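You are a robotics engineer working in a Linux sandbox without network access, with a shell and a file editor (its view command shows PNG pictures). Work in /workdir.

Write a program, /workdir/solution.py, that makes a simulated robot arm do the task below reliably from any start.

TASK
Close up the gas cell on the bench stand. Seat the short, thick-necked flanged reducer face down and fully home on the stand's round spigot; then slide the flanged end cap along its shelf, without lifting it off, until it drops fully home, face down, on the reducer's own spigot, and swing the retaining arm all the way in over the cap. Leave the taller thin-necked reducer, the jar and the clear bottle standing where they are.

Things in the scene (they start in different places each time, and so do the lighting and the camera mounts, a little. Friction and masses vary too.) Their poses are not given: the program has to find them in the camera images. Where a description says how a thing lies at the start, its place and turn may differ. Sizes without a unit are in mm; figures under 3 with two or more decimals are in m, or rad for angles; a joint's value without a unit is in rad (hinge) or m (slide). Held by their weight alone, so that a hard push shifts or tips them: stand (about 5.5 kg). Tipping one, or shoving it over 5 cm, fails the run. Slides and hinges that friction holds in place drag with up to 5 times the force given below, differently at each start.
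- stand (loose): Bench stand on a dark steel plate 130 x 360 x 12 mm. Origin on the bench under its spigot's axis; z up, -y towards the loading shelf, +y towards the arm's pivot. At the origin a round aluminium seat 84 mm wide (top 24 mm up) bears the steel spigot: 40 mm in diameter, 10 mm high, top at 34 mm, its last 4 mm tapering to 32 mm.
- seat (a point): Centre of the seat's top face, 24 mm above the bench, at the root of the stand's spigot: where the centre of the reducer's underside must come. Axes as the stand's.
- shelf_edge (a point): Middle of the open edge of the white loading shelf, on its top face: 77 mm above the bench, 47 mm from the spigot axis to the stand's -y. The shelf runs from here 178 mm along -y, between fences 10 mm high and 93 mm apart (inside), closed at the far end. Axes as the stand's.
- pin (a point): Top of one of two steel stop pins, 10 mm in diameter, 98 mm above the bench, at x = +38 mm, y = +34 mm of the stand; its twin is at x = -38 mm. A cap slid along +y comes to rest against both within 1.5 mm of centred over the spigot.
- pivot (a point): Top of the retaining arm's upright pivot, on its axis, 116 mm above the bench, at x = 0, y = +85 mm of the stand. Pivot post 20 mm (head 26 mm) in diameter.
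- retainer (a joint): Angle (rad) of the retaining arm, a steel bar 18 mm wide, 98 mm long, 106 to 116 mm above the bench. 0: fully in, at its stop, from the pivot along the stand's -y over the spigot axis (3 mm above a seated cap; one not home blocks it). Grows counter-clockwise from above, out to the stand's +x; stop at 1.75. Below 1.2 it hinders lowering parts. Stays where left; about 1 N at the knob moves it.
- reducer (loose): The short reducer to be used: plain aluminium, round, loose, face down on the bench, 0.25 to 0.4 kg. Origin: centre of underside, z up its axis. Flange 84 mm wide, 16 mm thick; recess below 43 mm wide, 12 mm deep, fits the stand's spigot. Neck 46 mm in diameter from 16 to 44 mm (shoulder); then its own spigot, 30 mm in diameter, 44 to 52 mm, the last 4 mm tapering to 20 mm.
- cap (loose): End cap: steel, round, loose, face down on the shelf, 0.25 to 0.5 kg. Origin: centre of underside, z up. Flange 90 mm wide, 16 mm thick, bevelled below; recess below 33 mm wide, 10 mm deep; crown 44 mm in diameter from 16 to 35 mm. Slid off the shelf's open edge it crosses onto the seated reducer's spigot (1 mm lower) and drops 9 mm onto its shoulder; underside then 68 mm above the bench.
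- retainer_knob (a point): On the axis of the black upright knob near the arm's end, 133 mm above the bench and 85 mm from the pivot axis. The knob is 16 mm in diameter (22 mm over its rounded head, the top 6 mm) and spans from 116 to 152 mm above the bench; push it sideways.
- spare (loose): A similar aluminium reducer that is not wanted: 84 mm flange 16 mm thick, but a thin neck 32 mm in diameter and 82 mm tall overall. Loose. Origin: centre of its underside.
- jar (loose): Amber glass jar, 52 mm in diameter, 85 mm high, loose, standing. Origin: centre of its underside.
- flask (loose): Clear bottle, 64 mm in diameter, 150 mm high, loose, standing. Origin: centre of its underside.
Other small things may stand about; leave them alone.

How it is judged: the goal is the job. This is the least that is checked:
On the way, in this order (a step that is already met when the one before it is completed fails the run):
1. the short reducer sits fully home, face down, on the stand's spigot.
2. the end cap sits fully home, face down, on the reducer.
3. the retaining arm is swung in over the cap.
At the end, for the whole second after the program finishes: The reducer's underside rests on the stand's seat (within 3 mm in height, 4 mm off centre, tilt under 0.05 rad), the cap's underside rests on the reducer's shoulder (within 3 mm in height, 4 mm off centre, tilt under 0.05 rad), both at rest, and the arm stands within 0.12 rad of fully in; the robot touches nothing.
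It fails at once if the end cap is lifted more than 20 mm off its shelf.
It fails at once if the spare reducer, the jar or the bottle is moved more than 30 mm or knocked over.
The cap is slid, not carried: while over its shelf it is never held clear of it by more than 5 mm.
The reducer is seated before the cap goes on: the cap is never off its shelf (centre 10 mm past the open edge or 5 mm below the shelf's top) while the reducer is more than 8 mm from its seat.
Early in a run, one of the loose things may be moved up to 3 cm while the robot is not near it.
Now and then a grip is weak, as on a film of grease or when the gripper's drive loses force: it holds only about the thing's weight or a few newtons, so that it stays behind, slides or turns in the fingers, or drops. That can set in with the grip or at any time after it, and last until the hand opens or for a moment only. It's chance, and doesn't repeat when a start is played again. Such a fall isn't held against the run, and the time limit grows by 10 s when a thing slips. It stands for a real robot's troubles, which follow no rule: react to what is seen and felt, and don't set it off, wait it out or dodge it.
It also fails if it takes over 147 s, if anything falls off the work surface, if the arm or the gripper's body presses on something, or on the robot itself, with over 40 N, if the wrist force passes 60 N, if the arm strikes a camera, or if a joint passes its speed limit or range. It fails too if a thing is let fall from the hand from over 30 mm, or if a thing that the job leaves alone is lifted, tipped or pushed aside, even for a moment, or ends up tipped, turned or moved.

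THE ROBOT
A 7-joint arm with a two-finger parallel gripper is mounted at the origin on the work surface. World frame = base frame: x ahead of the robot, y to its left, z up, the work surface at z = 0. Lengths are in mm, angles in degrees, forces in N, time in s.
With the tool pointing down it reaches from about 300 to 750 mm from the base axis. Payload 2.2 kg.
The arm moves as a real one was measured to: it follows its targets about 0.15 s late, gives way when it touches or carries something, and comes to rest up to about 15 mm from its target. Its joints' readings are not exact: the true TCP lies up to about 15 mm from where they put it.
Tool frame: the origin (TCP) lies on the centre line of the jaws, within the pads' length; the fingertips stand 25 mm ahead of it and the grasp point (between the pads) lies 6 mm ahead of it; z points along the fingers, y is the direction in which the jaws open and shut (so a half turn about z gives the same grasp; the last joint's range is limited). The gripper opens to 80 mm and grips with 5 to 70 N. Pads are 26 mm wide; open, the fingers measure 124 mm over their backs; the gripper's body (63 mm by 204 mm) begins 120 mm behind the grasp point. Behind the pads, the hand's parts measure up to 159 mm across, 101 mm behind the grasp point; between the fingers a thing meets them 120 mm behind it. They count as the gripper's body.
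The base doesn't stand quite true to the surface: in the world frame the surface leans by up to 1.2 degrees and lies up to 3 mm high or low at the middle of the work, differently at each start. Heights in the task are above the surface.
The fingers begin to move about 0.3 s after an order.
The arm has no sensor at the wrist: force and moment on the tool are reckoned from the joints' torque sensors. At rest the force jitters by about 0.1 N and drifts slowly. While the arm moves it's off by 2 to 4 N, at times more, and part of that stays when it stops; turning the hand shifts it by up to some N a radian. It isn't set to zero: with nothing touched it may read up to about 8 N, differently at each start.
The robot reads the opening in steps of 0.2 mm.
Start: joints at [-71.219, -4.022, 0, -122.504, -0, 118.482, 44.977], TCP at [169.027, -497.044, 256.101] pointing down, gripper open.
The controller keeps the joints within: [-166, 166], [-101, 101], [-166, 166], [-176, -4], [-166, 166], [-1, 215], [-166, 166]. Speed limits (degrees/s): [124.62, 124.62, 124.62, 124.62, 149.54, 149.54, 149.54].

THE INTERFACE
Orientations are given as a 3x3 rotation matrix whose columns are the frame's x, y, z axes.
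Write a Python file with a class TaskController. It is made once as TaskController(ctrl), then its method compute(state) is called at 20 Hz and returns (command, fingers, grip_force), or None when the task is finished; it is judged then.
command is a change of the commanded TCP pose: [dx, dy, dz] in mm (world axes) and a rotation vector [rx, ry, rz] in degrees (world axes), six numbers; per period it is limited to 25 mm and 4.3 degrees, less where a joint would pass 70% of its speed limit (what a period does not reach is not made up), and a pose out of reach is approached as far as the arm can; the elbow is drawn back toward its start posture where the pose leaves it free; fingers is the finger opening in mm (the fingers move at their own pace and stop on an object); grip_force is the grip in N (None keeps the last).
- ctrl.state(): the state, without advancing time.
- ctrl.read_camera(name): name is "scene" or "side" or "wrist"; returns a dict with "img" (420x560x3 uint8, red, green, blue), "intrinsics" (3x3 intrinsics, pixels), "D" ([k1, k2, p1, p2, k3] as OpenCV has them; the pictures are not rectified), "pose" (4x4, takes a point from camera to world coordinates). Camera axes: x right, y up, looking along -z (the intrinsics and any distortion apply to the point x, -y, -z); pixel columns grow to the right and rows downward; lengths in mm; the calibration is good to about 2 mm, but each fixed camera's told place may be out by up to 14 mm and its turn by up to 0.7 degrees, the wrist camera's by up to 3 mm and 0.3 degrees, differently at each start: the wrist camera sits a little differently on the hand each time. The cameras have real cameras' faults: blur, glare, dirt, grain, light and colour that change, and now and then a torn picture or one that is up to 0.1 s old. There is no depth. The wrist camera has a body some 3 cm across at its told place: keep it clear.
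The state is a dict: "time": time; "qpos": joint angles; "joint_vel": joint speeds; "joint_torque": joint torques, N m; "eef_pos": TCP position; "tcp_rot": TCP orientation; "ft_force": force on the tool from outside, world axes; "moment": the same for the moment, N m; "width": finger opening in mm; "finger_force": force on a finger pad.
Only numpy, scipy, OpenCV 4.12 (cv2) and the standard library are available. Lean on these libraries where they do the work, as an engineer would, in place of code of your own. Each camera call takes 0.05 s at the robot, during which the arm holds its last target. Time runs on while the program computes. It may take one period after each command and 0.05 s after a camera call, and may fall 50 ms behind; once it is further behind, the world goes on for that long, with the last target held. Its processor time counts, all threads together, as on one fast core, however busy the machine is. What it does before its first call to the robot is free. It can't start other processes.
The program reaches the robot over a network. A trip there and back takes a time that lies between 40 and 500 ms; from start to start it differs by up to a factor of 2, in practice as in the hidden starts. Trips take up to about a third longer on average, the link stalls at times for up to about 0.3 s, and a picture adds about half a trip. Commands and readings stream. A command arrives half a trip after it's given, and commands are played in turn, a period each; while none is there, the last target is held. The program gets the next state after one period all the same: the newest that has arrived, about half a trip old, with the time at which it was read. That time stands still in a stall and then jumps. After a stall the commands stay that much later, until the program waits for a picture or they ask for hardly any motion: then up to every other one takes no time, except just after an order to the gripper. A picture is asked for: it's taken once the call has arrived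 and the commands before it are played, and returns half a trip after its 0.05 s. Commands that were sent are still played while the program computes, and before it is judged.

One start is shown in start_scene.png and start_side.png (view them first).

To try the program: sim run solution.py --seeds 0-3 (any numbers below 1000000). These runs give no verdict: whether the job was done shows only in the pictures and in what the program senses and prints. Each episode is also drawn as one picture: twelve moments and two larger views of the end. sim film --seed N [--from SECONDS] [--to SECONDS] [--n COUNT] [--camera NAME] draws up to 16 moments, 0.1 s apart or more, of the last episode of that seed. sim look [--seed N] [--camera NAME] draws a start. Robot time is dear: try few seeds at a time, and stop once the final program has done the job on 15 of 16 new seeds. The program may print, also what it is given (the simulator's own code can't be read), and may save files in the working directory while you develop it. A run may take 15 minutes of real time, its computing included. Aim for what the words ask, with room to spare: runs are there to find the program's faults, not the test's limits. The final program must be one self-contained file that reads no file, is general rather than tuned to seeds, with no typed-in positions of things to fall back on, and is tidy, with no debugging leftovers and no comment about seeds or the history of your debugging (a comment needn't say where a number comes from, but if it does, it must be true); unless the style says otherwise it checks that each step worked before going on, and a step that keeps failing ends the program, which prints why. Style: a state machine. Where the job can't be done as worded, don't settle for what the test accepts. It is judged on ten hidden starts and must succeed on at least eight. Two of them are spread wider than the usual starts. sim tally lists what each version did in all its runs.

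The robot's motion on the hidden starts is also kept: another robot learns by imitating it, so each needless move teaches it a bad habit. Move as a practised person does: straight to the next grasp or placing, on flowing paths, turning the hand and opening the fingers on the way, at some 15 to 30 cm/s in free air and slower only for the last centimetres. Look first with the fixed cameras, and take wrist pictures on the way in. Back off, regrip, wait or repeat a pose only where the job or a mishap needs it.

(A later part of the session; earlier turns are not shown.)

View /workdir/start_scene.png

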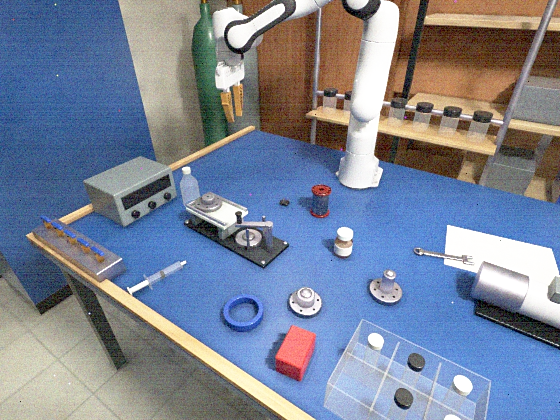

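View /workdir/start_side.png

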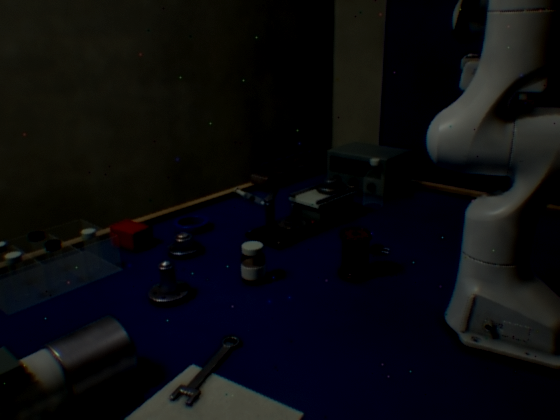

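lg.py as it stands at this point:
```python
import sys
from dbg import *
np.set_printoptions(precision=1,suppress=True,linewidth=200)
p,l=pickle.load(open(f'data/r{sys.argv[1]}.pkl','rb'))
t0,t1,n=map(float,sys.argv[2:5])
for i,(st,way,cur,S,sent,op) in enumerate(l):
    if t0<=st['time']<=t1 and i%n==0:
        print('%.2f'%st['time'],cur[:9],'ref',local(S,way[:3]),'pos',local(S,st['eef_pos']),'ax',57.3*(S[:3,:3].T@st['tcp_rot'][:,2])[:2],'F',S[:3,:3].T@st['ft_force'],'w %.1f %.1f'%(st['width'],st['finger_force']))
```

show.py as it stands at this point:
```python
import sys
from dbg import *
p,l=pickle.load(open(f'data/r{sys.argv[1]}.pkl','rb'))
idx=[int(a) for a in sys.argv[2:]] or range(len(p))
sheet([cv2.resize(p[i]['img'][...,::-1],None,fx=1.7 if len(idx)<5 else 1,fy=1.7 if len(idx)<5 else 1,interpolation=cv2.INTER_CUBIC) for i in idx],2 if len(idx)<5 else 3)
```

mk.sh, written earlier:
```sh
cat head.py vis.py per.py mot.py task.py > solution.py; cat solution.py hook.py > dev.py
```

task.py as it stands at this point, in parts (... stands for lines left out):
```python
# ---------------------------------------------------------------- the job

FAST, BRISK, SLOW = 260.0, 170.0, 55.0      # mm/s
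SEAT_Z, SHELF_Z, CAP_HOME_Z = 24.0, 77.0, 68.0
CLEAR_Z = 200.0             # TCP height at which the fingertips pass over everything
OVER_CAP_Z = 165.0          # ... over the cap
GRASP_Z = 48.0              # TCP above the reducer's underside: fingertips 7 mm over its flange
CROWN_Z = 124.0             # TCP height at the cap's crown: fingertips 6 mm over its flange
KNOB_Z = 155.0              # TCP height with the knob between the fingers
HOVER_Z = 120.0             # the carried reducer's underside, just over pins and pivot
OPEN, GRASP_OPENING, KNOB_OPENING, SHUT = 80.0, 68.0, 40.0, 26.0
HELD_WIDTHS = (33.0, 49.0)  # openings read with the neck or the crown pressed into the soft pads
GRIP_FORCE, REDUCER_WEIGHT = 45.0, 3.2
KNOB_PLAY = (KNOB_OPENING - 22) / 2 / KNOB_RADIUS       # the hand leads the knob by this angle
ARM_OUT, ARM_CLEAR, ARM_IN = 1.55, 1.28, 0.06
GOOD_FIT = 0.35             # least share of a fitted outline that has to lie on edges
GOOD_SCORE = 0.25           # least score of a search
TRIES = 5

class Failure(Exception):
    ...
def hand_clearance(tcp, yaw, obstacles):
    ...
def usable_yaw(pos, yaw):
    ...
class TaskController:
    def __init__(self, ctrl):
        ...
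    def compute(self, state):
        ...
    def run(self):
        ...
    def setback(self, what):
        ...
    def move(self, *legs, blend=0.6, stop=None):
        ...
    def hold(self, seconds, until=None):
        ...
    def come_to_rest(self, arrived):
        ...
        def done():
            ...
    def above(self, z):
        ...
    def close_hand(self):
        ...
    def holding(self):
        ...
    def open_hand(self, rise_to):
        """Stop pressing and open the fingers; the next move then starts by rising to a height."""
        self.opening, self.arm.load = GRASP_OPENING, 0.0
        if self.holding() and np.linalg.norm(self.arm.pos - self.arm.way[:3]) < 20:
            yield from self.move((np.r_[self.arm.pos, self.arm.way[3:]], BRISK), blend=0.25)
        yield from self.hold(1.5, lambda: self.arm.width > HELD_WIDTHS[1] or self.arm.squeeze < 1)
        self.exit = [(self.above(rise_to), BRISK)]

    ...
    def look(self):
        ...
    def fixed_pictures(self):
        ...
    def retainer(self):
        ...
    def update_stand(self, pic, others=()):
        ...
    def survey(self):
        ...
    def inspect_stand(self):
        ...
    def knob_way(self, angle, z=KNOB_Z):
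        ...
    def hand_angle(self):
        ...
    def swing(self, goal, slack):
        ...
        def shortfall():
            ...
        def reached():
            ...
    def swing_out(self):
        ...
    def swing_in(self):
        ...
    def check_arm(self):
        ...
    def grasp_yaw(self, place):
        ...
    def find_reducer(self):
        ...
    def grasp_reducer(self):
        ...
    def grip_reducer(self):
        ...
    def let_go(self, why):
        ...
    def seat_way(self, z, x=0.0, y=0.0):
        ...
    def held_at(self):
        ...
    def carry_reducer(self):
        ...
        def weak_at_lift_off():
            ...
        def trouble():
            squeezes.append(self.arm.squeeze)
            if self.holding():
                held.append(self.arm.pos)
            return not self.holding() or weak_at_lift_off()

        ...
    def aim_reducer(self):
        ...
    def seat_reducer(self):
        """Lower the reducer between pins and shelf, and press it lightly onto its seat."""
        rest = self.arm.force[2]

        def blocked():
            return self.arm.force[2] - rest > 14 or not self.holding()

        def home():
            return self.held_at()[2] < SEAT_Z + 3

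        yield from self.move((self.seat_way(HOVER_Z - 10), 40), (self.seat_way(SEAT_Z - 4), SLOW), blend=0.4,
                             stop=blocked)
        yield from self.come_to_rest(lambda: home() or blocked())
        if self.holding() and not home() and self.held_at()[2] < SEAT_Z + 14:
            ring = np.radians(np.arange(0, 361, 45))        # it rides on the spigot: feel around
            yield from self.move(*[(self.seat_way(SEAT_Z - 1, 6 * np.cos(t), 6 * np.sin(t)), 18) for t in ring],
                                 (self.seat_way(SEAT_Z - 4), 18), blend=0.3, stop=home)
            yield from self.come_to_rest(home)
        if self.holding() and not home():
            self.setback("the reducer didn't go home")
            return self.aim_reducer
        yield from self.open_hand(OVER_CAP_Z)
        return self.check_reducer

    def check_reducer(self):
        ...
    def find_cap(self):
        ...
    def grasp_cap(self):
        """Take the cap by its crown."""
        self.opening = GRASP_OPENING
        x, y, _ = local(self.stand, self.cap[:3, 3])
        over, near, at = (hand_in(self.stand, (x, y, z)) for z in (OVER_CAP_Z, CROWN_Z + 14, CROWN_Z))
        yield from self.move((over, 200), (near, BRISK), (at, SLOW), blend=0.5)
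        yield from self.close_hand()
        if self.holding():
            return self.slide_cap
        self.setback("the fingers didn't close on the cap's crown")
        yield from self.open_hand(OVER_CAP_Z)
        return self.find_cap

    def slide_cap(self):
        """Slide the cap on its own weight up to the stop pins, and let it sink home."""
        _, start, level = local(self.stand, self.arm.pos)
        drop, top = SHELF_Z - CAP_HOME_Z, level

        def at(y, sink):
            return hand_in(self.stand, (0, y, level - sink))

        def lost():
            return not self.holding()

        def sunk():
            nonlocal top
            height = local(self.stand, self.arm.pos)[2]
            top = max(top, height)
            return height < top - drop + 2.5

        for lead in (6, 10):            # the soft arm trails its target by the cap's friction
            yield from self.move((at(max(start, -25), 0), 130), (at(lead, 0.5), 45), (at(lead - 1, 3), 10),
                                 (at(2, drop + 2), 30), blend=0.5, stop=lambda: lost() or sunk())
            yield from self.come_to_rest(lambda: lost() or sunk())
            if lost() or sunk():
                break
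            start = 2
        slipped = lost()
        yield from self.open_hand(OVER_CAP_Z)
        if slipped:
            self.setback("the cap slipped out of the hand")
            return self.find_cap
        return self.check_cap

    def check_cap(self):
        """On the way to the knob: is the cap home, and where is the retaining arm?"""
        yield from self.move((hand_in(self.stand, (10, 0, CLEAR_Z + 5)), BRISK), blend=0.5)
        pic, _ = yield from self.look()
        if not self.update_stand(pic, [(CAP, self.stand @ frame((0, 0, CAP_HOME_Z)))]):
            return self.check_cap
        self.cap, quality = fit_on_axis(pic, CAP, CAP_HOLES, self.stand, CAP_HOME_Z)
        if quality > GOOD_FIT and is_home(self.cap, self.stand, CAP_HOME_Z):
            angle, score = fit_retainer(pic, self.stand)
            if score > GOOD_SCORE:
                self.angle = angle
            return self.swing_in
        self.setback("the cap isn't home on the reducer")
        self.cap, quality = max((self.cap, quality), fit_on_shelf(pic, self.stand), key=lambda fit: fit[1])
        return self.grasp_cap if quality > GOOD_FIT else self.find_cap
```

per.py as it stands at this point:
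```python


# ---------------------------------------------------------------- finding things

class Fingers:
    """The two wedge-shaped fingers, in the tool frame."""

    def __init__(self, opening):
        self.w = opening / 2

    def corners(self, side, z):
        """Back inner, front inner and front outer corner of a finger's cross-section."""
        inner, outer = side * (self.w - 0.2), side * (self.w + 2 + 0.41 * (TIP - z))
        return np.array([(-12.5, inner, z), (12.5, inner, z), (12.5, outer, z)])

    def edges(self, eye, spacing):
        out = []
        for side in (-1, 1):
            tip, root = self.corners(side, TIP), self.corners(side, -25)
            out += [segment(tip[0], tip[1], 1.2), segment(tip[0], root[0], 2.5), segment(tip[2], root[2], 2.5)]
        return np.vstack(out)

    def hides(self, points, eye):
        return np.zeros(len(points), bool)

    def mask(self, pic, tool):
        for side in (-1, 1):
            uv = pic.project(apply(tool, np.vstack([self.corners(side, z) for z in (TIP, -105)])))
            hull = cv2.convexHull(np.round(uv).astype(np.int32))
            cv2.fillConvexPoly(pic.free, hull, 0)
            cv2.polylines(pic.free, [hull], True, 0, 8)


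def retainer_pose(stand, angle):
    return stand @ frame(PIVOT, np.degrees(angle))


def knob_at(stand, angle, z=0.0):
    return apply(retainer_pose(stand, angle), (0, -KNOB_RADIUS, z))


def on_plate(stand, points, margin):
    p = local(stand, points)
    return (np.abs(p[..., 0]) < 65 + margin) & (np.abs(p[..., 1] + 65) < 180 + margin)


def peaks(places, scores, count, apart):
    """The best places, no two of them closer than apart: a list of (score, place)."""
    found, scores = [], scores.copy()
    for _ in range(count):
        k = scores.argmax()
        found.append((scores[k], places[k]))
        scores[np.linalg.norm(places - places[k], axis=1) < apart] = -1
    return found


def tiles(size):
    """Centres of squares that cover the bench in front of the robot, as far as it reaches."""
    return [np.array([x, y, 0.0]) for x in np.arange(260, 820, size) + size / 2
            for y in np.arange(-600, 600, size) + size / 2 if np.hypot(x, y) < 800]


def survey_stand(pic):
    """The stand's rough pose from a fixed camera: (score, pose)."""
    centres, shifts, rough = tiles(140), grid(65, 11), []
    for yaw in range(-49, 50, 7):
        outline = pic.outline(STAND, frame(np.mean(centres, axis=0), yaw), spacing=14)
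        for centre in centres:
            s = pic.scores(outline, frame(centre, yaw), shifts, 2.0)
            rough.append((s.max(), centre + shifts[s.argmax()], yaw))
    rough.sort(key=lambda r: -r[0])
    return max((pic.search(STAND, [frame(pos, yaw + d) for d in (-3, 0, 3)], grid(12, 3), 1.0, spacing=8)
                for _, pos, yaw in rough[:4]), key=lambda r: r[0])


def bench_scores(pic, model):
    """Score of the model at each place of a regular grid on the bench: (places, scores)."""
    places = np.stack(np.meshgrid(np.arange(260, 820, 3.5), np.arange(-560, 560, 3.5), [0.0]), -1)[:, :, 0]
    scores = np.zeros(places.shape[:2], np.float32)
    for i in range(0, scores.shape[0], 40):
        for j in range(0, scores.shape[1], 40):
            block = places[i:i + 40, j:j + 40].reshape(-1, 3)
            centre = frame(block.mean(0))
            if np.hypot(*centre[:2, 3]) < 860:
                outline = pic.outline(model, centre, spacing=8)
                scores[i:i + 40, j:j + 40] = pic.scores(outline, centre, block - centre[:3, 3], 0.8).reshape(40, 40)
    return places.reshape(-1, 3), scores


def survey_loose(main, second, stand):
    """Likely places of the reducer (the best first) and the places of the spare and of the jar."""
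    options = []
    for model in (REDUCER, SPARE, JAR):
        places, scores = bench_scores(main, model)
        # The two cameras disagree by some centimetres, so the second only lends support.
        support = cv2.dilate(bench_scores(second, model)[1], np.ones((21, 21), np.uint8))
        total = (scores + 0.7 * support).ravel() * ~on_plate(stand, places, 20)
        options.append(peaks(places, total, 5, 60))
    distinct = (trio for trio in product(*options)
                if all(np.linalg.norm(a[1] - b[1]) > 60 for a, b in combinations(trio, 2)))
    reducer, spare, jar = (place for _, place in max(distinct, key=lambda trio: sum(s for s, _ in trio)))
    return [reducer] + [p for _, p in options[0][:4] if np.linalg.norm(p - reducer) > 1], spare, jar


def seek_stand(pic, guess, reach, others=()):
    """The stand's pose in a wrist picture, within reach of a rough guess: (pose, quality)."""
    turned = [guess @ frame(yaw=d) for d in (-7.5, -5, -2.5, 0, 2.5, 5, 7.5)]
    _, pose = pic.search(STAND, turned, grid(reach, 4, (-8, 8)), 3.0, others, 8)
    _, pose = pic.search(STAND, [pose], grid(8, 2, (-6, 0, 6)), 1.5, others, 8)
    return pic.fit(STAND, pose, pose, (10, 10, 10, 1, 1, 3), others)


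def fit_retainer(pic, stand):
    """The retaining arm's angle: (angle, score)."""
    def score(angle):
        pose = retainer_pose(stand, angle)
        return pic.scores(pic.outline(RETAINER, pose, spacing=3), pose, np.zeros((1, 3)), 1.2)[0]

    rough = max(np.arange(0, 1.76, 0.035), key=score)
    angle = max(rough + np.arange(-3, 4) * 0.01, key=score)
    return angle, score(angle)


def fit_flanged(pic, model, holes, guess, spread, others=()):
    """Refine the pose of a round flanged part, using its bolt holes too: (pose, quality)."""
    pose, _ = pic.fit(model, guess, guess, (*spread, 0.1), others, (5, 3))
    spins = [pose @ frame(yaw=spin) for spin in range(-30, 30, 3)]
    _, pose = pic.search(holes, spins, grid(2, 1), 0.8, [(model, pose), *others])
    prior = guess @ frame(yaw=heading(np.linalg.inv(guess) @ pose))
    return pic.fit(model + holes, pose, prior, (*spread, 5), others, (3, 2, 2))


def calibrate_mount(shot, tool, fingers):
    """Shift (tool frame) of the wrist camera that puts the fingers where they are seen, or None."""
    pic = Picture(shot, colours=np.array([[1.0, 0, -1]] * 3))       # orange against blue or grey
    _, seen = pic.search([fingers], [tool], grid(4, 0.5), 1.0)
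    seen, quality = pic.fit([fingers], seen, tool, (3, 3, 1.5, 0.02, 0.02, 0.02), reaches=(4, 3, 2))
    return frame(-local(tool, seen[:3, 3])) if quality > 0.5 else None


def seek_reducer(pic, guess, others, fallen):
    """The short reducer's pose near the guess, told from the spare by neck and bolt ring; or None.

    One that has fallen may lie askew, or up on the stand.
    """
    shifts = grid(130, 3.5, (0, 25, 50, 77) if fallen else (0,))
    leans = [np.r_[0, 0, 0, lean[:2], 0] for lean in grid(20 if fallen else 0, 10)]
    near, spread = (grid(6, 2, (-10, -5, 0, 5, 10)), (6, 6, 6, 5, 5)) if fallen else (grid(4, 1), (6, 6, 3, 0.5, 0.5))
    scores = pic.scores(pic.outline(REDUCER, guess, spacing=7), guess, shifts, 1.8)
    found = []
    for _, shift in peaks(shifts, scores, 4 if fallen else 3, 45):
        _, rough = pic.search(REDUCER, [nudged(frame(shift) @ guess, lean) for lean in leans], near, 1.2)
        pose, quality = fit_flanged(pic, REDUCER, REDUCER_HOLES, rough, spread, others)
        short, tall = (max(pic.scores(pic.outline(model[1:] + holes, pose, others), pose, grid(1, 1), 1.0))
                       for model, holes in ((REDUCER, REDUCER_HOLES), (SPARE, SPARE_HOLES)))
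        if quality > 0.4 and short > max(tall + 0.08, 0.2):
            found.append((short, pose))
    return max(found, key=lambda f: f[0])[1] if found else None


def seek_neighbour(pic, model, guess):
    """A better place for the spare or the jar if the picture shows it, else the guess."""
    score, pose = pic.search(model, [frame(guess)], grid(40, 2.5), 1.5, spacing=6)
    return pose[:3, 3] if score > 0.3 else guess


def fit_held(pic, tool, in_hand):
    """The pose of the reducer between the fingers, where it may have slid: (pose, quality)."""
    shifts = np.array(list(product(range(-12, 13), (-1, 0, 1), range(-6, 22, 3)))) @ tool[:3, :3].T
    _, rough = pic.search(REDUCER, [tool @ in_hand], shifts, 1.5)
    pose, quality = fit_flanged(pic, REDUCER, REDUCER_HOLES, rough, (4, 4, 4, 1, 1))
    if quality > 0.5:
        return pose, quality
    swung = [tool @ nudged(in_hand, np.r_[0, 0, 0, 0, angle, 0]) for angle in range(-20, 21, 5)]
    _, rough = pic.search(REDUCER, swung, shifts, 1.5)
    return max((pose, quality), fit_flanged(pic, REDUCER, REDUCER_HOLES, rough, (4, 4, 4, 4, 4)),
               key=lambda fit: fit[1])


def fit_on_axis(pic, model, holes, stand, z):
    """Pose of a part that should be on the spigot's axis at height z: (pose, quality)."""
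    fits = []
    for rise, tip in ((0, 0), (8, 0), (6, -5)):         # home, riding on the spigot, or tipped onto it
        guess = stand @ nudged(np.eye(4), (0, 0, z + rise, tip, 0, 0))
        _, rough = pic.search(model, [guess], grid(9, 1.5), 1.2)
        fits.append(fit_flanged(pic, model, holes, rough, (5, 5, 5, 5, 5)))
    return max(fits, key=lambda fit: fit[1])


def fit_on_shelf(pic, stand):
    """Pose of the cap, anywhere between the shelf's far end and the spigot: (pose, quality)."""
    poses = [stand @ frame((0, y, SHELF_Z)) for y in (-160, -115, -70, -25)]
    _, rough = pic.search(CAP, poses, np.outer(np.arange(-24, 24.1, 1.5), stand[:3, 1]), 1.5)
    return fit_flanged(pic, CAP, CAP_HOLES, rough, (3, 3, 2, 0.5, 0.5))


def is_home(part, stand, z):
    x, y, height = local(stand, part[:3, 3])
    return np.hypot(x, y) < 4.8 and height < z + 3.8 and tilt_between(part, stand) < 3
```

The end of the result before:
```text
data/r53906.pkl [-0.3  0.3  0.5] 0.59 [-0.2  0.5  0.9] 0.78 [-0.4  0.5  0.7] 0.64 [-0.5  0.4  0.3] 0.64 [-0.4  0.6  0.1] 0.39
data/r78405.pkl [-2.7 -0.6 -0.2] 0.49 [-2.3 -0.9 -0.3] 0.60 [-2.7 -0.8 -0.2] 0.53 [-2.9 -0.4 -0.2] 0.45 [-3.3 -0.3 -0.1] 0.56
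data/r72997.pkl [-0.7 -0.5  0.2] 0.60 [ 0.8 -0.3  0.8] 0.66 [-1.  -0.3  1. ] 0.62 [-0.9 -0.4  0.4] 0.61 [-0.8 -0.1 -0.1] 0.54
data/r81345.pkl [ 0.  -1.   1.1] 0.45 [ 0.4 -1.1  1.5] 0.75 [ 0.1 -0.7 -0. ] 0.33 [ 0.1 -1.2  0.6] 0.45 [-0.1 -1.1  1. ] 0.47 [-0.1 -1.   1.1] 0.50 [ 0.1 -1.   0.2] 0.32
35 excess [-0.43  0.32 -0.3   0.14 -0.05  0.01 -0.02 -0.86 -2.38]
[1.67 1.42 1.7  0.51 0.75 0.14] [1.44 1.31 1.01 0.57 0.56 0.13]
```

```bash
cd /workdir; python3 - <<'E'
s=open('task.py').read()
a=s.index("    def slide_cap");b=s.index("    def check_cap")
s=s[:a]+'''    def slide_cap(self):
        """Slide the cap up to the stop pins and let it sink home.

        The hand bears part of its weight, and eases its nose up while it crosses the shelf's
        edge, the heel staying down: else it pitches there and catches on the reducer's spigot.
        """
        self.arm.load = CAP_RELIEF
        start, rest = local(self.stand, self.arm.way[:3])[1], self.arm.force
        drop, top = SHELF_Z - CAP_HOME_Z, -np.inf

        def at(y, rise=0.0, nose_up=0.0):
            return hand_in(self.stand @ nudged(frame((0, y, CROWN_Z + rise)), (0, 0, 0, nose_up, 0, 0)), (0, 0, 0))

        def caught():
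            return (rest - self.arm.force) @ self.stand[:3, 1] > 14

        def sunk():
            nonlocal top
            _, y, height = local(self.stand, self.arm.pos)
            top = max(top, height)
            return height < top - drop + 2.5 and y > -10

        def over():
            return sunk() or caught() or not self.holding()

        crossing = [(at(max(start, -75), 0.5, 1.5), 140), (at(max(start, -30), 0.5, 1.5), 75)]
        for lead in (5, 10):            # the soft arm trails its target by the cap's friction
            yield from self.move(*crossing, (at(lead, -1), 45), (at(lead - 1, -4), 12), (at(2, -drop - 3), 30),
                                 blend=0.5, stop=over)
            yield from self.come_to_rest(over)
            if over():
                break
            crossing = [(at(2), SLOW)]
        held = self.holding()
        yield from self.open_hand(OVER_CAP_Z)
        if held:
            return self.check_cap
        self.setback("the cap slipped out of the hand")
        return self.find_cap

'''+s[b:]
s=s.replace("GRIP_FORCE, REDUCER_WEIGHT = 45.0, 3.2","GRIP_FORCE = 55.0\nREDUCER_WEIGHT = 3.2        # N, mid-range\nCAP_RELIEF = 2.3            # N of the cap's weight that the hand bears: less than the lightest cap's")
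s=s.replace("CROWN_Z = 124.0             # TCP height at the cap's crown: fingertips 6 mm","CROWN_Z = 123.0             # TCP height at the cap's crown: fingertips 5 mm")
s=s.replace('''        if self.holding() and np.linalg.norm(self.arm.pos - self.arm.way[:3]) < 20:
''','''        if self.holding():
''').replace("yield from self.hold(1.5, lambda: self.arm.width > HELD_WIDTHS[1] or self.arm.squeeze < 1)","yield from self.hold(FINGER_DELAY)")
s=s.replace("TRIES = 5","FINGER_DELAY = 0.35         # s\nTRIES = 5")
s=s.replace('''(self.seat_way(HOVER_Z - 10), 40), (self.seat_way(SEAT_Z - 4), SLOW), blend=0.4,
                             stop=blocked)''','''(self.seat_way(HOVER_Z - 10), 45), (self.seat_way(SEAT_Z + 12), 65),
                             (self.seat_way(SEAT_Z - 4), 35), blend=0.4, stop=blocked)''')
open('task.py','w').write(s)
s=open('per.py').read()
s=s.replace("if quality > 0.5 else None","if quality > 0.3 else None");open('per.py','w').write(s)
E
sh mk.sh; mv data/r* old2/; sed 's/^GRIP_FORCE = 55.0/GRIP_FORCE = 14.0/' dev.py > dev_soft.py; sim run dev_soft.py --seeds 6,8 | grep -v "stand moved.*True"; sim run dev.py --seeds 9-12| grep -v "stand moved.*True"
```

```text
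seed 6: ran (35.25 s, 1.08 s of it while the program computed)
  peaks (forces smoothed over 0.04 s; joint_speed as a share of its limit): {'wrist_N': 5.78, 'joint_speed': 0.45}
  printed:
    0.0 survey  80.52 
    0.0 inspect_stand [-434.5 -513.6  249.6] 80.52 
         calibrate_mount [-0.  -1.   1.2]
         seek_stand [605.3  29.4   0.9] [-0.2  0.4 -2.4] q 0.60
         fit_retainer 1.38 q 0.56
    6.2 find_reducer [ 13.2  -6.6 232.3] 80.025 
         seek_reducer (array([454.7,  46.1,   3.4]), array([19.7,  0.6,  1.3]))
    8.7 grasp_reducer [-174.   -34.1  205.1] 67.98 
    10.2 grip_reducer [-154.6    9.    79.6] 67.98 
    11.4 carry_reducer [-151.5    9.4   48.5] 43.725 
    13.4 aim_reducer [-74.8   2.1 195.9] 43.725 
         fit_held [ 2.5 -0.2 46.6] was [ 0.9  0.  47.1] axis [-0.3 -0. ] q 0.72
         fit_retainer 1.38 q 0.47
    14.5 seat_reducer [ -0.3  -1.8 163.3] 43.725 
    17.6 check_reducer [-1.4 -3.2 72.1] 43.725 [-1.9 -0.8 25.5]
         fit_on_axis [-1.1 -1.2 25.1] tilt 1.5 q 0.71
         fit_on_shelf [   0.4 -130.9   77.1] tilt 0.0 q 0.62
    20.1 grasp_cap [ -0.2 -86.9 172.9] 67.98 
    22.7 slide_cap [   0.4 -132.4  121.5] 41.415 
    26.3 check_cap [ -0.8  -0.6 113.5] 41.415 
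         seek_stand [605.7  29.2   2. ] [-0.1  0.4 -2.5] q 0.50
         fit_on_axis [-1.5  0.3 68. ] tilt 0.2 q 0.77
         fit_retainer 1.38 q 0.57
    28.3 swing_in [  6.4  -0.7 205.9] 67.98 
    31.8 check_arm [ -8.8  -3.  154.3] 40.095 
         fit_retainer 0.00 q 0.52
    DONE
    file 81345
seed 8: ran (41.13 s, 1.04 s of it while the program computed)
  peaks (forces smoothed over 0.04 s; joint_speed as a share of its limit): {'wrist_N': 6.73, 'joint_speed': 0.57}
  printed:
    0.0 survey  80.52 
    0.0 inspect_stand [-514.6 -355.5  249.6] 80.52 
         calibrate_mount [0.7 1.1 0.6]
         seek_stand [633.6 -69.1  -0.6] [-0.2 -0.2  6.7] q 0.64
         fit_retainer 1.22 q 0.71
    6.4 swing_out [ 19.5  -7.1 233.7] 80.025 
    8.9 find_reducer [ 82.4  77.1 153.1] 40.095 
         seek_reducer (array([601. , 239.4,  -2.2]), array([-2. ,  8.4, -0.5]))
    11.9 grasp_reducer [  5.2 259.5 203.4] 67.98 
    13.6 grip_reducer [  0.4 307.7  85.1] 67.98 
    14.8 carry_reducer [  2.2 309.2  46.4] 44.055 
    17.4 aim_reducer [ -0.1  86.1 188.2] 43.725 
         fit_held [ 0.9  0.4 46.9] was [ 0.7  0.  46.9] axis [-0.1 -0.2] q 0.77
         fit_retainer 1.54 q 0.49
    18.7 seat_reducer [ -0.4  -2.4 166.7] 43.725 
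    22.1 check_reducer [-2.1 -1.4 71.4] 43.725 [-2.  -0.4 24.5]
         fit_on_axis [-1.1 -0.6 25.1] tilt 0.3 q 0.80
         fit_on_shelf [   0.1 -145.7   76.4] tilt 0.1 q 0.78
    25.0 grasp_cap [ -1.2 -87.  172.9] 67.98 
    27.6 slide_cap [  -0.6 -146.7  122.5] 41.58 
    31.4 check_cap [ -1.2   0.4 114.4] 41.415 
         fit_on_axis [-0.7  0.6 67.7] tilt 0.4 q 0.82
         fit_retainer 1.54 q 0.59
    33.6 swing_in [  5.9  -1.5 207.3] 67.98 
    37.4 check_arm [ -8.5  -3.7 154.5] 40.095 
         fit_retainer 0.01 q 0.61
    DONE
    file 10424
seed 6 drawn, picture: /workdir/pics/film_34_6.png
seed 8 drawn, picture: /workdir/pics/film_34_8.png
2 run
seed 9: ran (39.91 s, 0.97 s of it while the program computed)
  peaks (forces smoothed over 0.04 s; joint_speed as a share of its limit): {'wrist_N': 6.85, 'joint_speed': 0.43}
  printed:
    0.0 survey  80.52 
    0.0 inspect_stand [-374.8 -274.9  249.6] 80.52 
         calibrate_mount [-0.5 -1.5  0.6]
         seek_stand [ 514.7 -183.1   -1.2] [-0.9  0.5  6.7] q 0.68
         fit_retainer 0.99 q 0.67
    6.0 swing_out [  8.3   8.9 235.4] 80.025 
    8.5 find_reducer [ 85.1  76.4 154. ] 40.095 
         seek_reducer (array([395.8, 251.3,  -6. ]), array([20.4,  2.9,  1.4]))
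    11.9 grasp_reducer [-90.5 399.7 203.7] 67.98 
    13.5 grip_reducer [-70.  442.   87.6] 67.98 
    14.7 carry_reducer [-68.1 443.7  48.1] 42.735 
    17.9 aim_reducer [-12.5  51.5 189.8] 42.735 
         fit_held [-0.2  0.8 49.3] was [ 1.6  0.  46.5] axis [ 0.5 -0.4] q 0.52
         fit_retainer 1.53 q 0.60
    18.9 seat_reducer [ -0.2  -1.5 163.4] 42.735 
    22.1 check_reducer [-0.8 -1.4 68.9] 42.735 [-0.4 -1.1 19.6]
         fit_on_axis [-0.5  1.4 23.7] tilt 1.2 q 0.73
         fit_on_shelf [   0.8 -119.1   78.2] tilt 0.1 q 0.74
    24.6 grasp_cap [ -0.5 -85.9 173.5] 67.98 
    27.0 slide_cap [   0.6 -119.5  121.5] 40.095 
    30.7 check_cap [  0.1   2.1 113.6] 40.095 
         fit_on_axis [ 0.1  2.  65. ] tilt 1.5 q 0.74
         fit_retainer 1.54 q 0.66
    32.7 swing_in [  7.    0.4 206.5] 67.98 
    36.3 check_arm [ -7.6  -2.4 154.4] 40.095 
         fit_retainer 0.00 q 0.53
    DONE
    file 79520
seed 10: ran (44.64 s, 1.02 s of it while the program computed)
  peaks (forces smoothed over 0.04 s; joint_speed as a share of its limit): {'wrist_N': 8.32, 'joint_speed': 0.48}
  printed:
    0.0 survey  80.52 
    0.0 inspect_stand [-410.1 -471.   249.6] 80.52 
         calibrate_mount [ 1.   2.3 -0.4]
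         seek_stand [639.8 -81.9  -1.9] [-0.6  0.8 -7.8] q 0.66
         fit_retainer 0.70 q 0.61
    6.3 swing_out [  5.4   6.6 235.7] 80.025 
    9.1 find_reducer [ 81.2  78.1 154.9] 40.095 
         seek_reducer (array([411. , 247.2,  -2.2]), array([  7.5, -29.3,  -0.1]))
    12.9 grasp_reducer [-285.3  277.7  204.2] 67.98 
    14.7 grip_reducer [-273.5  291.5  101.2] 67.98 
    15.9 carry_reducer [-270.6  294.1   48.4] 44.055 
    19.0 aim_reducer [-48.3  41.3 191.9] 42.735 
         fit_held [ 2.5  0.3 43.4] was [ 1.2  0.  48.6] axis [-0.5 -0.2] q 0.79
         fit_retainer 1.50 q 0.64
    20.1 seat_reducer [ -1.1  -1.  165.1] 42.735 
    23.4 check_reducer [-1.7 -3.3 66.9] 42.735 [-1.7 -1.1 23.5]
         fit_on_axis [-1.2 -1.  25.3] tilt 0.8 q 0.73
         fit_on_shelf [  -0.8 -130.3   77. ] tilt 0.2 q 0.78
    26.1 grasp_cap [ -1.3 -86.6 175.8] 67.98 
    28.6 slide_cap [  -1.  -131.4  121.4] 40.919999999999995 
    35.2 check_cap [ -1.5  -0.6 114. ] 40.095 
         fit_on_axis [-1.5 -0.4 67.1] tilt 0.4 q 0.80
         fit_retainer 1.51 q 0.68
    37.2 swing_in [  6.1  -1.6 206.3] 67.98 
    41.1 check_arm [ -7.7  -4.6 154.4] 40.095 
         fit_retainer 0.04 q 0.56
    DONE
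    file 80271
seed 11: ran (37.71 s, 0.9 s of it while the program computed)
  peaks (forces smoothed over 0.04 s; joint_speed as a share of its limit): {'wrist_N': 10.89, 'joint_speed': 0.53}
  printed:
    0.0 survey  80.52 
    0.0 inspect_stand [-174.4 -557.   249.5] 80.52 
         calibrate_mount [ 2.2 -0.8 -0.6]
         seek_stand [459.3  34.6  -4.5] [ -0.5  -0.8 -10.5] q 0.63
         fit_retainer 0.21 q 0.58
    5.4 swing_out [ 10.7 -14.1 237.9] 80.025 
    8.1 find_reducer [ 82.4  77.4 154.8] 39.93 
         seek_reducer (array([581.6, 284.9,  -5.2]), array([-4. , 40. , -0.3]))
    10.7 grasp_reducer [ 88.7 186.3 203.8] 67.98 
    12.3 grip_reducer [ 73.  263.8  66.4] 67.98 
    13.4 carry_reducer [ 73.1 266.4  47.8] 43.395 
    16.4 aim_reducer [ -1.3  -5.  202.8] 42.56999999999999 
         fit_held [ 1.8  0.5 48. ] was [ 1.9  0.  47.6] axis [-0.2 -0.4] q 0.67
         fit_retainer 1.54 q 0.56
    17.3 seat_reducer [ -0.   -3.4 165.1] 42.56999999999999 
    20.5 check_reducer [-1.8 -2.8 72.5] 42.56999999999999 [-1.9 -1.2 24.5]
         fit_on_axis [-0.7 -1.2 23.6] tilt 0.4 q 0.78
         fit_on_shelf [   1.  -168.3   76.5] tilt 0.1 q 0.72
    23.0 grasp_cap [  0.2 -85.9 172.4] 67.98 
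    25.4 slide_cap [   0.7 -168.5  120.7] 40.095 
    29.2 check_cap [ -1.5   0.4 112.7] 40.095 
         fit_on_axis [-0.8 -1.4 66.6] tilt 1.4 q 0.83
         fit_retainer 1.54 q 0.66
    31.1 swing_in [  8.   -2.3 207.2] 67.98 
    34.6 check_arm [ -8.7  -1.6 153.8] 40.095 
         fit_retainer 0.01 q 0.56
    DONE
    file 56022
seed 12: ran (37.93 s, 0.77 s of it while the program computed)
  peaks (forces smoothed over 0.04 s; joint_speed as a share of its limit): {'wrist_N': 10.9, 'joint_speed': 0.51}
  printed:
    0.0 survey  80.52 
    0.0 inspect_stand [-238.8 -611.2  249.6] 80.52 
         calibrate_mount [-0.4  0.4  0.1]
         seek_stand [475.7  84.4  -2.5] [-0.5 -0.2 -7.2] q 0.51
         fit_retainer 0.48 q 0.56
    5.5 swing_out [ 22.5   2.4 236.1] 80.025 
    8.2 find_reducer [ 83.3  81.9 154.9] 40.095 
         seek_reducer (array([683.1, 179.9,  -0.2]), array([-17.9,  11.9,   2.5]))
    10.8 grasp_reducer [213.5  66.7 204.2] 67.98 
    12.8 grip_reducer [190.9 117.8  70.4] 67.98 
    13.9 carry_reducer [192.7 118.4  50.4] 42.56999999999999 
    16.7 aim_reducer [ -2.1  -4.6 202.9] 42.56999999999999 
         fit_held [ 2.3  0.2 44.7] was [ 2.6  0.  47.7] axis [-0.5 -0.2] q 0.74
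         fit_retainer 1.52 q 0.61
    17.6 seat_reducer [ -0.1  -3.8 163.5] 42.56999999999999 
    20.7 check_reducer [-1.3 -3.3 71.3] 42.56999999999999 [-1.4 -1.3 26.6]
         fit_on_axis [-0.7 -1.6 25. ] tilt 0.1 q 0.79
         fit_on_shelf [  -0.8 -131.    77. ] tilt 0.0 q 0.63
    23.1 grasp_cap [ -0.2 -86.5 171. ] 67.98 
    25.4 slide_cap [  -1.  -131.6  120.9] 41.58 
    29.1 check_cap [ -1.3  -0.2 112.5] 39.93 
         fit_on_axis [-1.2 -1.1 67.8] tilt 0.4 q 0.80
         fit_retainer 1.52 q 0.65
    31.1 swing_in [  8.7  -2.4 208.1] 67.98 
    34.8 check_arm [ -8.6  -4.  154.2] 40.095 
         fit_retainer -0.01 q 0.56
    DONE
    file 63994
seed 9 drawn, picture: /workdir/pics/film_38_9.png
seed 10 drawn, picture: /workdir/pics/film_38_10.png
seed 11 drawn, picture: /workdir/pics/film_38_11.png
seed 12 drawn, picture: /workdir/pics/film_38_12.png
4 run
```

```bash
cd /workdir; python3 lg.py 80271 30.5 35.5 3; echo; python3 lg.py 80271 39.5 42.5 3;  echo; python3 lg.py 79520 28 31.5 3; echo; python3 lg.py 63994 19.5 22 2; python3 show.py 80271 6 7
```

View /workdir/m.png

```text
30.57 slide_cap ref [ -0.    4.2 120.7] pos [  0.6 -36.7 122.7] ax [-0.2  1.4] F [ 3.7 -0.8  1.7] w 40.1 55.0
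30.75 slide_cap ref [ -0.    3.9 118.5] pos [  0.4 -26.3 122.8] ax [-0.2  1.2] F [ 2.7 -0.4  1.5] w 40.1 55.0
30.90 slide_cap ref [  0.   3. 115.] pos [  0.3 -20.  122.6] ax [-0.2  0.9] F [ 2.7 -0.6  2.2] w 40.1 55.0
31.04 slide_cap ref [  0.    2.3 112. ] pos [  0.4 -14.2 122.3] ax [-0.2  0.6] F [ 2.8 -0.2  3. ] w 40.1 55.0
31.20 slide_cap ref [  0.   2. 111.] pos [  0.5  -7.2 122.2] ax [-0.1  0.3] F [2.8 0.1 1.8] w 40.1 55.0
31.33 slide_cap ref [ -0.   2. 111.] pos [ -0.9   0.1 120.6] ax [-0.3  0.2] F [ 2.8  1.7 -0.3] w 40.1 55.0
31.51 slide_cap ref [ -0.   2. 111.] pos [ -0.5   1.1 120. ] ax [-0.1 -0.2] F [3.4 0.6 0.1] w 40.1 55.0
31.63 slide_cap ref [ -0.   2. 111.] pos [ -0.5   1.1 118.9] ax [-0.1 -0.1] F [2.8 1.4 1.6] w 40.1 55.0
31.79 slide_cap ref [ -0.   2. 111.] pos [ -0.6   1.1 118. ] ax [-0.1 -0.1] F [2.4 2.  5. ] w 40.1 55.0
31.95 slide_cap ref [ -0.   2. 111.] pos [ -0.7   1.1 117.6] ax [-0.  -0.1] F [2.4 2.2 7.2] w 40.1 55.0
32.11 slide_cap ref [ -0.   2. 111.] pos [ -0.7   1.1 117.5] ax [-0.  -0.1] F [2.3 2.5 7.5] w 40.1 55.0
32.23 slide_cap ref [ -0.   2. 111.] pos [ -0.7   1.1 117.5] ax [-0.  -0.1] F [2.4 2.6 7.4] w 40.1 55.0
32.36 slide_cap ref [  0.   2. 111.] pos [ -0.6   1.1 117.5] ax [-0.  -0.1] F [2.2 2.4 7.5] w 40.1 55.0
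32.56 slide_cap ref [  0.    2.  112.6] pos [ -0.7   1.1 117.5] ax [-0.  -0.1] F [2.4 2.3 7.5] w 40.1 55.0
32.66 slide_cap ref [  0.    2.4 117.5] pos [ -0.7   1.2 117.5] ax [-0.  -0.1] F [2.3 2.4 7.5] w 40.1 55.0
32.77 slide_cap ref [  0.    5.1 121.5] pos [ -0.7   1.1 117.5] ax [-0.  -0.1] F [2.1 2.4 7.5] w 40.1 55.0
33.02 slide_cap ref [  0.    8.6 121.5] pos [ -0.7   1.1 117.5] ax [-0.  -0.1] F [2.2 2.4 7.5] w 40.1 55.0
33.15 slide_cap ref [ -0.    9.1 119.9] pos [ -0.7   1.2 117.5] ax [-0.  -0.1] F [2.3 2.3 7.4] w 40.1 55.0
33.29 slide_cap ref [ -0.    7.5 117.4] pos [ -0.7   1.2 117.5] ax [-0.  -0.1] F [2.3 2.4 7.4] w 40.1 55.0
33.44 slide_cap ref [  0.    4.8 114.2] pos [ -0.5   1.1 118. ] ax [-0.  -0.1] F [2.3 1.7 2.9] w 40.1 55.0
33.60 slide_cap ref [  0.    2.7 111.8] pos [ -0.5   1.1 118.7] ax [-0.1 -0.1] F [ 3.3  1.1 -1. ] w 40.1 55.0
33.76 slide_cap ref [  0.   2. 111.] pos [ -0.4   1.8 119. ] ax [-0.1 -0.2] F [ 3.2 -1.9 -1.2] w 40.1 55.0
33.90 slide_cap ref [ -0.   2. 111.] pos [ -0.4   1.8 119. ] ax [-0.1 -0.1] F [ 3.  -2.3 -0.9] w 40.1 55.0
34.07 slide_cap ref [ -0.   2. 111.] pos [ -0.5   1.6 118.7] ax [-0.1 -0.2] F [ 3.2 -0.8  1.8] w 40.1 55.0
34.20 slide_cap ref [ -0.   2. 111.] pos [ -0.5   1.4 118.4] ax [-0.1 -0.2] F [2.9 1.  4.5] w 40.1 55.0
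34.33 slide_cap ref [ -0.   2. 111.] pos [ -0.6   1.3 117.7] ax [-0.1 -0.2] F [3.  2.  6.3] w 40.1 55.0
34.39 slide_cap ref [ -0.   2. 111.] pos [ -0.7   1.1 117.5] ax [-0.1 -0.2] F [2.7 2.1 6.6] w 40.1 55.0
34.63 slide_cap ref [ -0.5   1.2 112. ] pos [ -1.6  -0.5 113.9] ax [-0.2 -0.2] F [1.  1.4 7.8] w 40.1 55.0
34.72 slide_cap ref [ -1.6  -0.5 114. ] pos [ -1.6  -0.5 114. ] ax [-0.2 -0.2] F [1.  1.3 7.8] w 40.1 55.0
34.93 slide_cap ref [ -1.6  -0.5 114. ] pos [ -1.6  -0.6 113.9] ax [-0.2 -0.2] F [0.9 1.4 8. ] w 40.1 55.0
35.08 slide_cap ref [ -1.6  -0.5 114. ] pos [ -1.6  -0.5 113.9] ax [-0.2 -0.2] F [0.9 1.4 7.9] w 40.1 55.0
35.24 check_cap ref [ -1.6  -0.5 114.7] pos [ -1.6  -0.6 113.9] ax [-0.2 -0.2] F [0.9 1.3 7.8] w 40.1 55.0
35.37 check_cap ref [ -1.6  -0.5 123.1] pos [ -1.6  -0.6 114. ] ax [-0.2 -0.2] F [1.2 2.4 6.4] w 40.1 55.0

39.55 swing_in ref [ 24.9   4.7 155. ] pos [ 82.5  71.1 154.2] ax [-0.5 -0. ] F [2.7 5.8 2.7] w 39.9 0.0
39.67 swing_in ref [  9.7   1.2 155. ] pos [ 83.1  62.9 151.6] ax [-0.3  0.4] F [2.  8.6 2.5] w 40.1 1.3
39.90 swing_in ref [ -2.4   0.5 155. ] pos [ 75.8  40.  151.7] ax [-0.   0.7] F [ 5.6  7.9 -0.1] w 40.1 1.9
40.00 swing_in ref [-11.    0.9 155. ] pos [ 70.2  29.8 151.7] ax [0.1 0.7] F [ 6.7  7.4 -0.1] w 40.1 2.0
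40.17 swing_in ref [-14.6   1.3 155. ] pos [ 57.5  15.  151.8] ax [0.4 0.3] F [10.9  5.3 -0.2] w 40.1 2.4
40.27 swing_in ref [-14.9   1.3 155. ] pos [ 48.9   7.8 151.8] ax [0.5 0.1] F [10.6  3.6 -0.8] w 40.1 2.5
40.47 swing_in ref [-14.9   1.3 155. ] pos [ 31.4  -1.7 152.1] ax [ 0.7 -0.1] F [10.7  0.9 -0.6] w 40.1 2.5
40.61 swing_in ref [-14.9   1.3 155. ] pos [ 17.7  -4.8 153. ] ax [ 0.7 -0.3] F [10.3  0.2  1.4] w 40.1 2.3
40.73 swing_in ref [-14.9   1.3 155. ] pos [  6.8  -4.9 153.9] ax [ 0.7 -0.3] F [ 8.5 -0.1  2.4] w 40.1 2.2
40.93 swing_in ref [-14.9   1.3 155. ] pos [ -4.9  -4.3 154.5] ax [ 0.7 -0.4] F [ 7.8 -0.   1.2] w 40.1 1.9
41.08 check_arm ref [-14.8   1.3 155. ] pos [ -7.7  -4.6 154.4] ax [ 0.7 -0.4] F [7.9 0.1 2. ] w 40.1 1.8
41.21 check_arm ref [-12.4   1.  155.6] pos [ -7.9  -4.6 154.4] ax [ 0.8 -0.4] F [7.7 0.3 2.3] w 40.1 1.7
41.32 check_arm ref [ -7.2   0.4 163.8] pos [ -7.9  -4.6 154.4] ax [ 0.8 -0.4] F [7.6 0.3 2.1] w 40.1 1.7
41.43 check_arm ref [ -4.6   0.1 183.4] pos [ -7.9  -4.6 154.4] ax [ 0.8 -0.4] F [7.7 0.3 2.2] w 40.1 1.7
41.69 check_arm ref [ -4.5   0.1 200.2] pos [ -7.9  -4.6 154.4] ax [ 0.8 -0.4] F [7.6 0.4 2.1] w 40.1 1.7
41.77 check_arm ref [ -4.5   0.1 204.9] pos [ -7.9  -4.6 154.4] ax [ 0.8 -0.4] F [7.7 0.3 2.3] w 40.1 1.7
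41.97 check_arm ref [ -4.5   0.1 205. ] pos [ -7.8  -4.6 154.5] ax [ 0.8 -0.4] F [6.5 0.4 1.2] w 40.1 1.3

28.23 slide_cap ref [  0.  -22.9 123.2] pos [  3.3 -83.9 121.9] ax [-0.2  1.3] F [-5.7 -2.4 -3. ] w 40.1 55.0
28.37 slide_cap ref [  0.  -16.1 122.9] pos [  2.9 -68.3 122.1] ax [-0.2  1.6] F [-4.8 -1.6 -2.2] w 40.1 55.0
28.52 slide_cap ref [ -0.   -9.3 122.6] pos [  2.  -56.3 122.2] ax [-0.2  1.6] F [-4.7 -1.7 -2.3] w 40.1 55.0
28.68 slide_cap ref [  0.   -2.6 122.3] pos [  1.6 -45.4 122.3] ax [-0.1  1.6] F [-5.2 -2.  -3. ] w 40.1 55.0
28.82 slide_cap ref [  0.    2.6 121.7] pos [  1.5 -36.3 122.4] ax [-0.2  1.5] F [-5.2 -2.2 -2.9] w 40.1 55.0
28.94 slide_cap ref [  0.    4.3 120.4] pos [  1.4 -29.  122.4] ax [-0.2  1.3] F [-5.3 -1.8 -3.9] w 40.1 55.0
29.06 slide_cap ref [  0.    3.8 117.9] pos [  1.2 -23.7 122.3] ax [-0.2  1.1] F [-4.8 -2.  -4. ] w 40.1 55.0
29.21 slide_cap ref [ -0.    2.8 114.3] pos [  1.  -17.5 122. ] ax [-0.1  0.8] F [-4.8 -2.4 -3.2] w 40.1 55.0
29.36 slide_cap ref [ -0.    2.2 111.7] pos [  1.  -11.1 121.9] ax [-0.1  0.4] F [-5.1 -2.2 -2.4] w 40.1 55.0
29.59 slide_cap ref [  0.   2. 111.] pos [ -0.1   0.8 119.6] ax [-0.3  0.3] F [-4.7 -1.3 -4.2] w 40.1 55.0
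29.70 slide_cap ref [  0.   2. 111.] pos [  0.1   2.  118.2] ax [-0.2  0.1] F [-4.4 -2.1 -3.1] w 40.1 55.0
29.82 slide_cap ref [  0.   2. 111.] pos [  0.1   2.1 117.6] ax [-0.2  0. ] F [-4.7 -2.  -2.5] w 40.1 55.0
29.94 slide_cap ref [  0.   2. 111.] pos [  0.    2.1 116.8] ax [-0.1  0. ] F [-4.9 -2.  -1.7] w 40.1 55.0
30.18 slide_cap ref [ -0.    2.1 112.9] pos [  0.1   2.1 113.6] ax [-0.  0.] F [-7.6  2.4  6.5] w 40.1 55.0
30.29 slide_cap ref [ -0.    2.1 113.8] pos [  0.1   2.1 113.6] ax [-0.  0.] F [-7.8  2.3  6.4] w 40.1 55.0
30.48 slide_cap ref [ -0.    2.1 113.8] pos [  0.1   2.1 113.6] ax [-0.  0.] F [-7.7  2.3  6.5] w 40.1 55.0
30.63 slide_cap ref [ -0.    2.1 113.8] pos [  0.1   2.1 113.6] ax [-0.  0.] F [-7.7  2.2  6.4] w 40.1 55.0
30.70 check_cap ref [ -0.    2.1 115.9] pos [  0.1   2.1 113.6] ax [-0.  0.] F [-7.8  2.3  6.5] w 40.1 55.0
30.85 check_cap ref [ -0.    2.1 128.7] pos [  0.    2.1 113.6] ax [-0.1  0. ] F [-7.2  2.   5.1] w 40.1 55.0
30.98 check_cap ref [  0.5   2.  152. ] pos [ -0.    2.1 113.6] ax [-0.1  0. ] F [-5.2  1.2  2.8] w 40.8 31.0
31.18 check_cap ref [  3.5   1.4 176.9] pos [ -0.1   2.1 113.6] ax [-0.1  0. ] F [-4.9  0.7  0.1] w 57.4 0.0
31.38 check_cap ref [  7.9   0.4 196.6] pos [ -0.1   2.2 113.6] ax [-0.1  0. ] F [-5.1  0.6  0.3] w 67.8 0.0

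19.55 seat_redu ref [-0.1 -2.  66.8] pos [-2.  -4.  95.5] ax [-0.5 -0.5] F [ 2.4  3.9 -1.8] w 42.6 55.0
19.63 seat_redu ref [-0.1 -2.  65.1] pos [-2.1 -4.1 90.1] ax [-0.5 -0.5] F [ 2.3  4.  -1.8] w 42.6 55.0
19.75 seat_redu ref [-0.1 -2.  64.7] pos [-2.1 -4.1 82.9] ax [-0.5 -0.5] F [ 3.5  3.6 -2.1] w 42.6 55.0
19.86 seat_redu ref [-0.1 -2.  64.7] pos [-1.8 -4.  77.3] ax [-0.5 -0.5] F [2.7 4.  0.9] w 42.6 55.0
19.98 seat_redu ref [-0.1 -2.  64.7] pos [-1.  -3.3 73.5] ax [-0.4 -0.5] F [ 2.8  3.8 -2.3] w 42.6 55.0
20.07 seat_redu ref [-0.2 -2.1 65.2] pos [-1.2 -3.2 71.3] ax [-0.4 -0.5] F [-3.2  2.5  8.4] w 42.6 55.0
20.19 seat_redu ref [-0.8 -2.8 69.1] pos [-1.2 -3.2 71.2] ax [-0.4 -0.5] F [-2.7  2.8 10.7] w 42.6 55.0
20.27 seat_redu ref [-1.2 -3.2 71.3] pos [-1.3 -3.2 71.2] ax [-0.4 -0.5] F [-2.4  2.8 11. ] w 42.6 55.0
20.39 seat_redu ref [-1.2 -3.2 71.3] pos [-1.3 -3.3 71.2] ax [-0.4 -0.5] F [-2.3  2.8 10.9] w 42.6 55.0
20.45 seat_redu ref [-1.2 -3.2 71.3] pos [-1.3 -3.2 71.2] ax [-0.4 -0.5] F [-2.5  2.9 11. ] w 42.6 55.0
20.54 seat_redu ref [-1.2 -3.2 71.3] pos [-1.3 -3.2 71.2] ax [-0.4 -0.5] F [-2.5  2.9 10.9] w 42.6 55.0
20.68 check_red ref [-1.2 -3.2 71.4] pos [-1.3 -3.3 71.3] ax [-0.4 -0.5] F [0.  3.7 6.3] w 42.6 55.0
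20.78 check_red ref [-1.2 -3.2 72.7] pos [-1.4 -3.3 71.3] ax [-0.4 -0.5] F [1.5 4.4 2.8] w 43.2 28.3
20.83 check_red ref [-1.2 -3.2 77.4] pos [-1.4 -3.3 71.3] ax [-0.4 -0.5] F [2.5 4.2 1.2] w 46.2 0.1
20.97 check_red ref [-1.2 -3.2 87.2] pos [-1.8 -4.4 70.9] ax [-0.5 -0.5] F [2.7 4.3 0.8] w 58.2 0.0
21.04 check_red ref [ -1.2  -3.2 101.5] pos [-2.  -4.8 70.7] ax [-0.5 -0.5] F [2.7 4.4 0.6] w 65.2 0.0
21.18 check_red ref [ -1.2  -3.2 118. ] pos [-2.1 -4.7 70.6] ax [-0.5 -0.5] F [2.8 4.3 0.4] w 67.8 0.0
21.29 check_red ref [ -1.2  -3.6 134.7] pos [-2.1 -4.6 70.6] ax [-0.5 -0.5] F [2.8 4.3 0.4] w 68.0 0.0
21.39 check_red ref [ -1.1  -6.3 149.3] pos [-2.  -4.5 70.9] ax [-0.5 -0.5] F [ 2.6  4.2 -0.1] w 68.0 0.0
21.48 check_red ref [ -1.  -13.4 160. ] pos [-1.6 -4.3 72.6] ax [-0.4 -0.5] F [ 2.3  3.8 -1.3] w 68.0 0.0
21.57 check_red ref [ -0.9 -25.5 166.3] pos [-0.6 -3.9 79. ] ax [-0.3 -0.5] F [ 2.3  2.9 -3.2] w 68.0 0.0
21.68 check_red ref [ -0.6 -41.  169.5] pos [ 1.3 -3.4 91.4] ax [-0.3 -0.4] F [ 2.1  2.1 -1.8] w 68.0 0.0
21.76 check_red ref [ -0.4 -57.1 171.6] pos [  2.6  -3.1 105.4] ax [-0.2 -0.4] F [ 2.1  2.7 -2.7] w 68.0 0.0
21.87 check_red ref [ -0.2 -70.7 173.3] pos [  3.   -3.2 125.7] ax [-0.1 -0.4] F [ 2.5  3.4 -2.2] w 68.0 0.0
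21.96 check_red ref [ -0.1 -79.7 174.4] pos [  2.4  -4.8 142. ] ax [-0.  -0.4] F [ 3.3  4.7 -1.3] w 68.0 0.0
```

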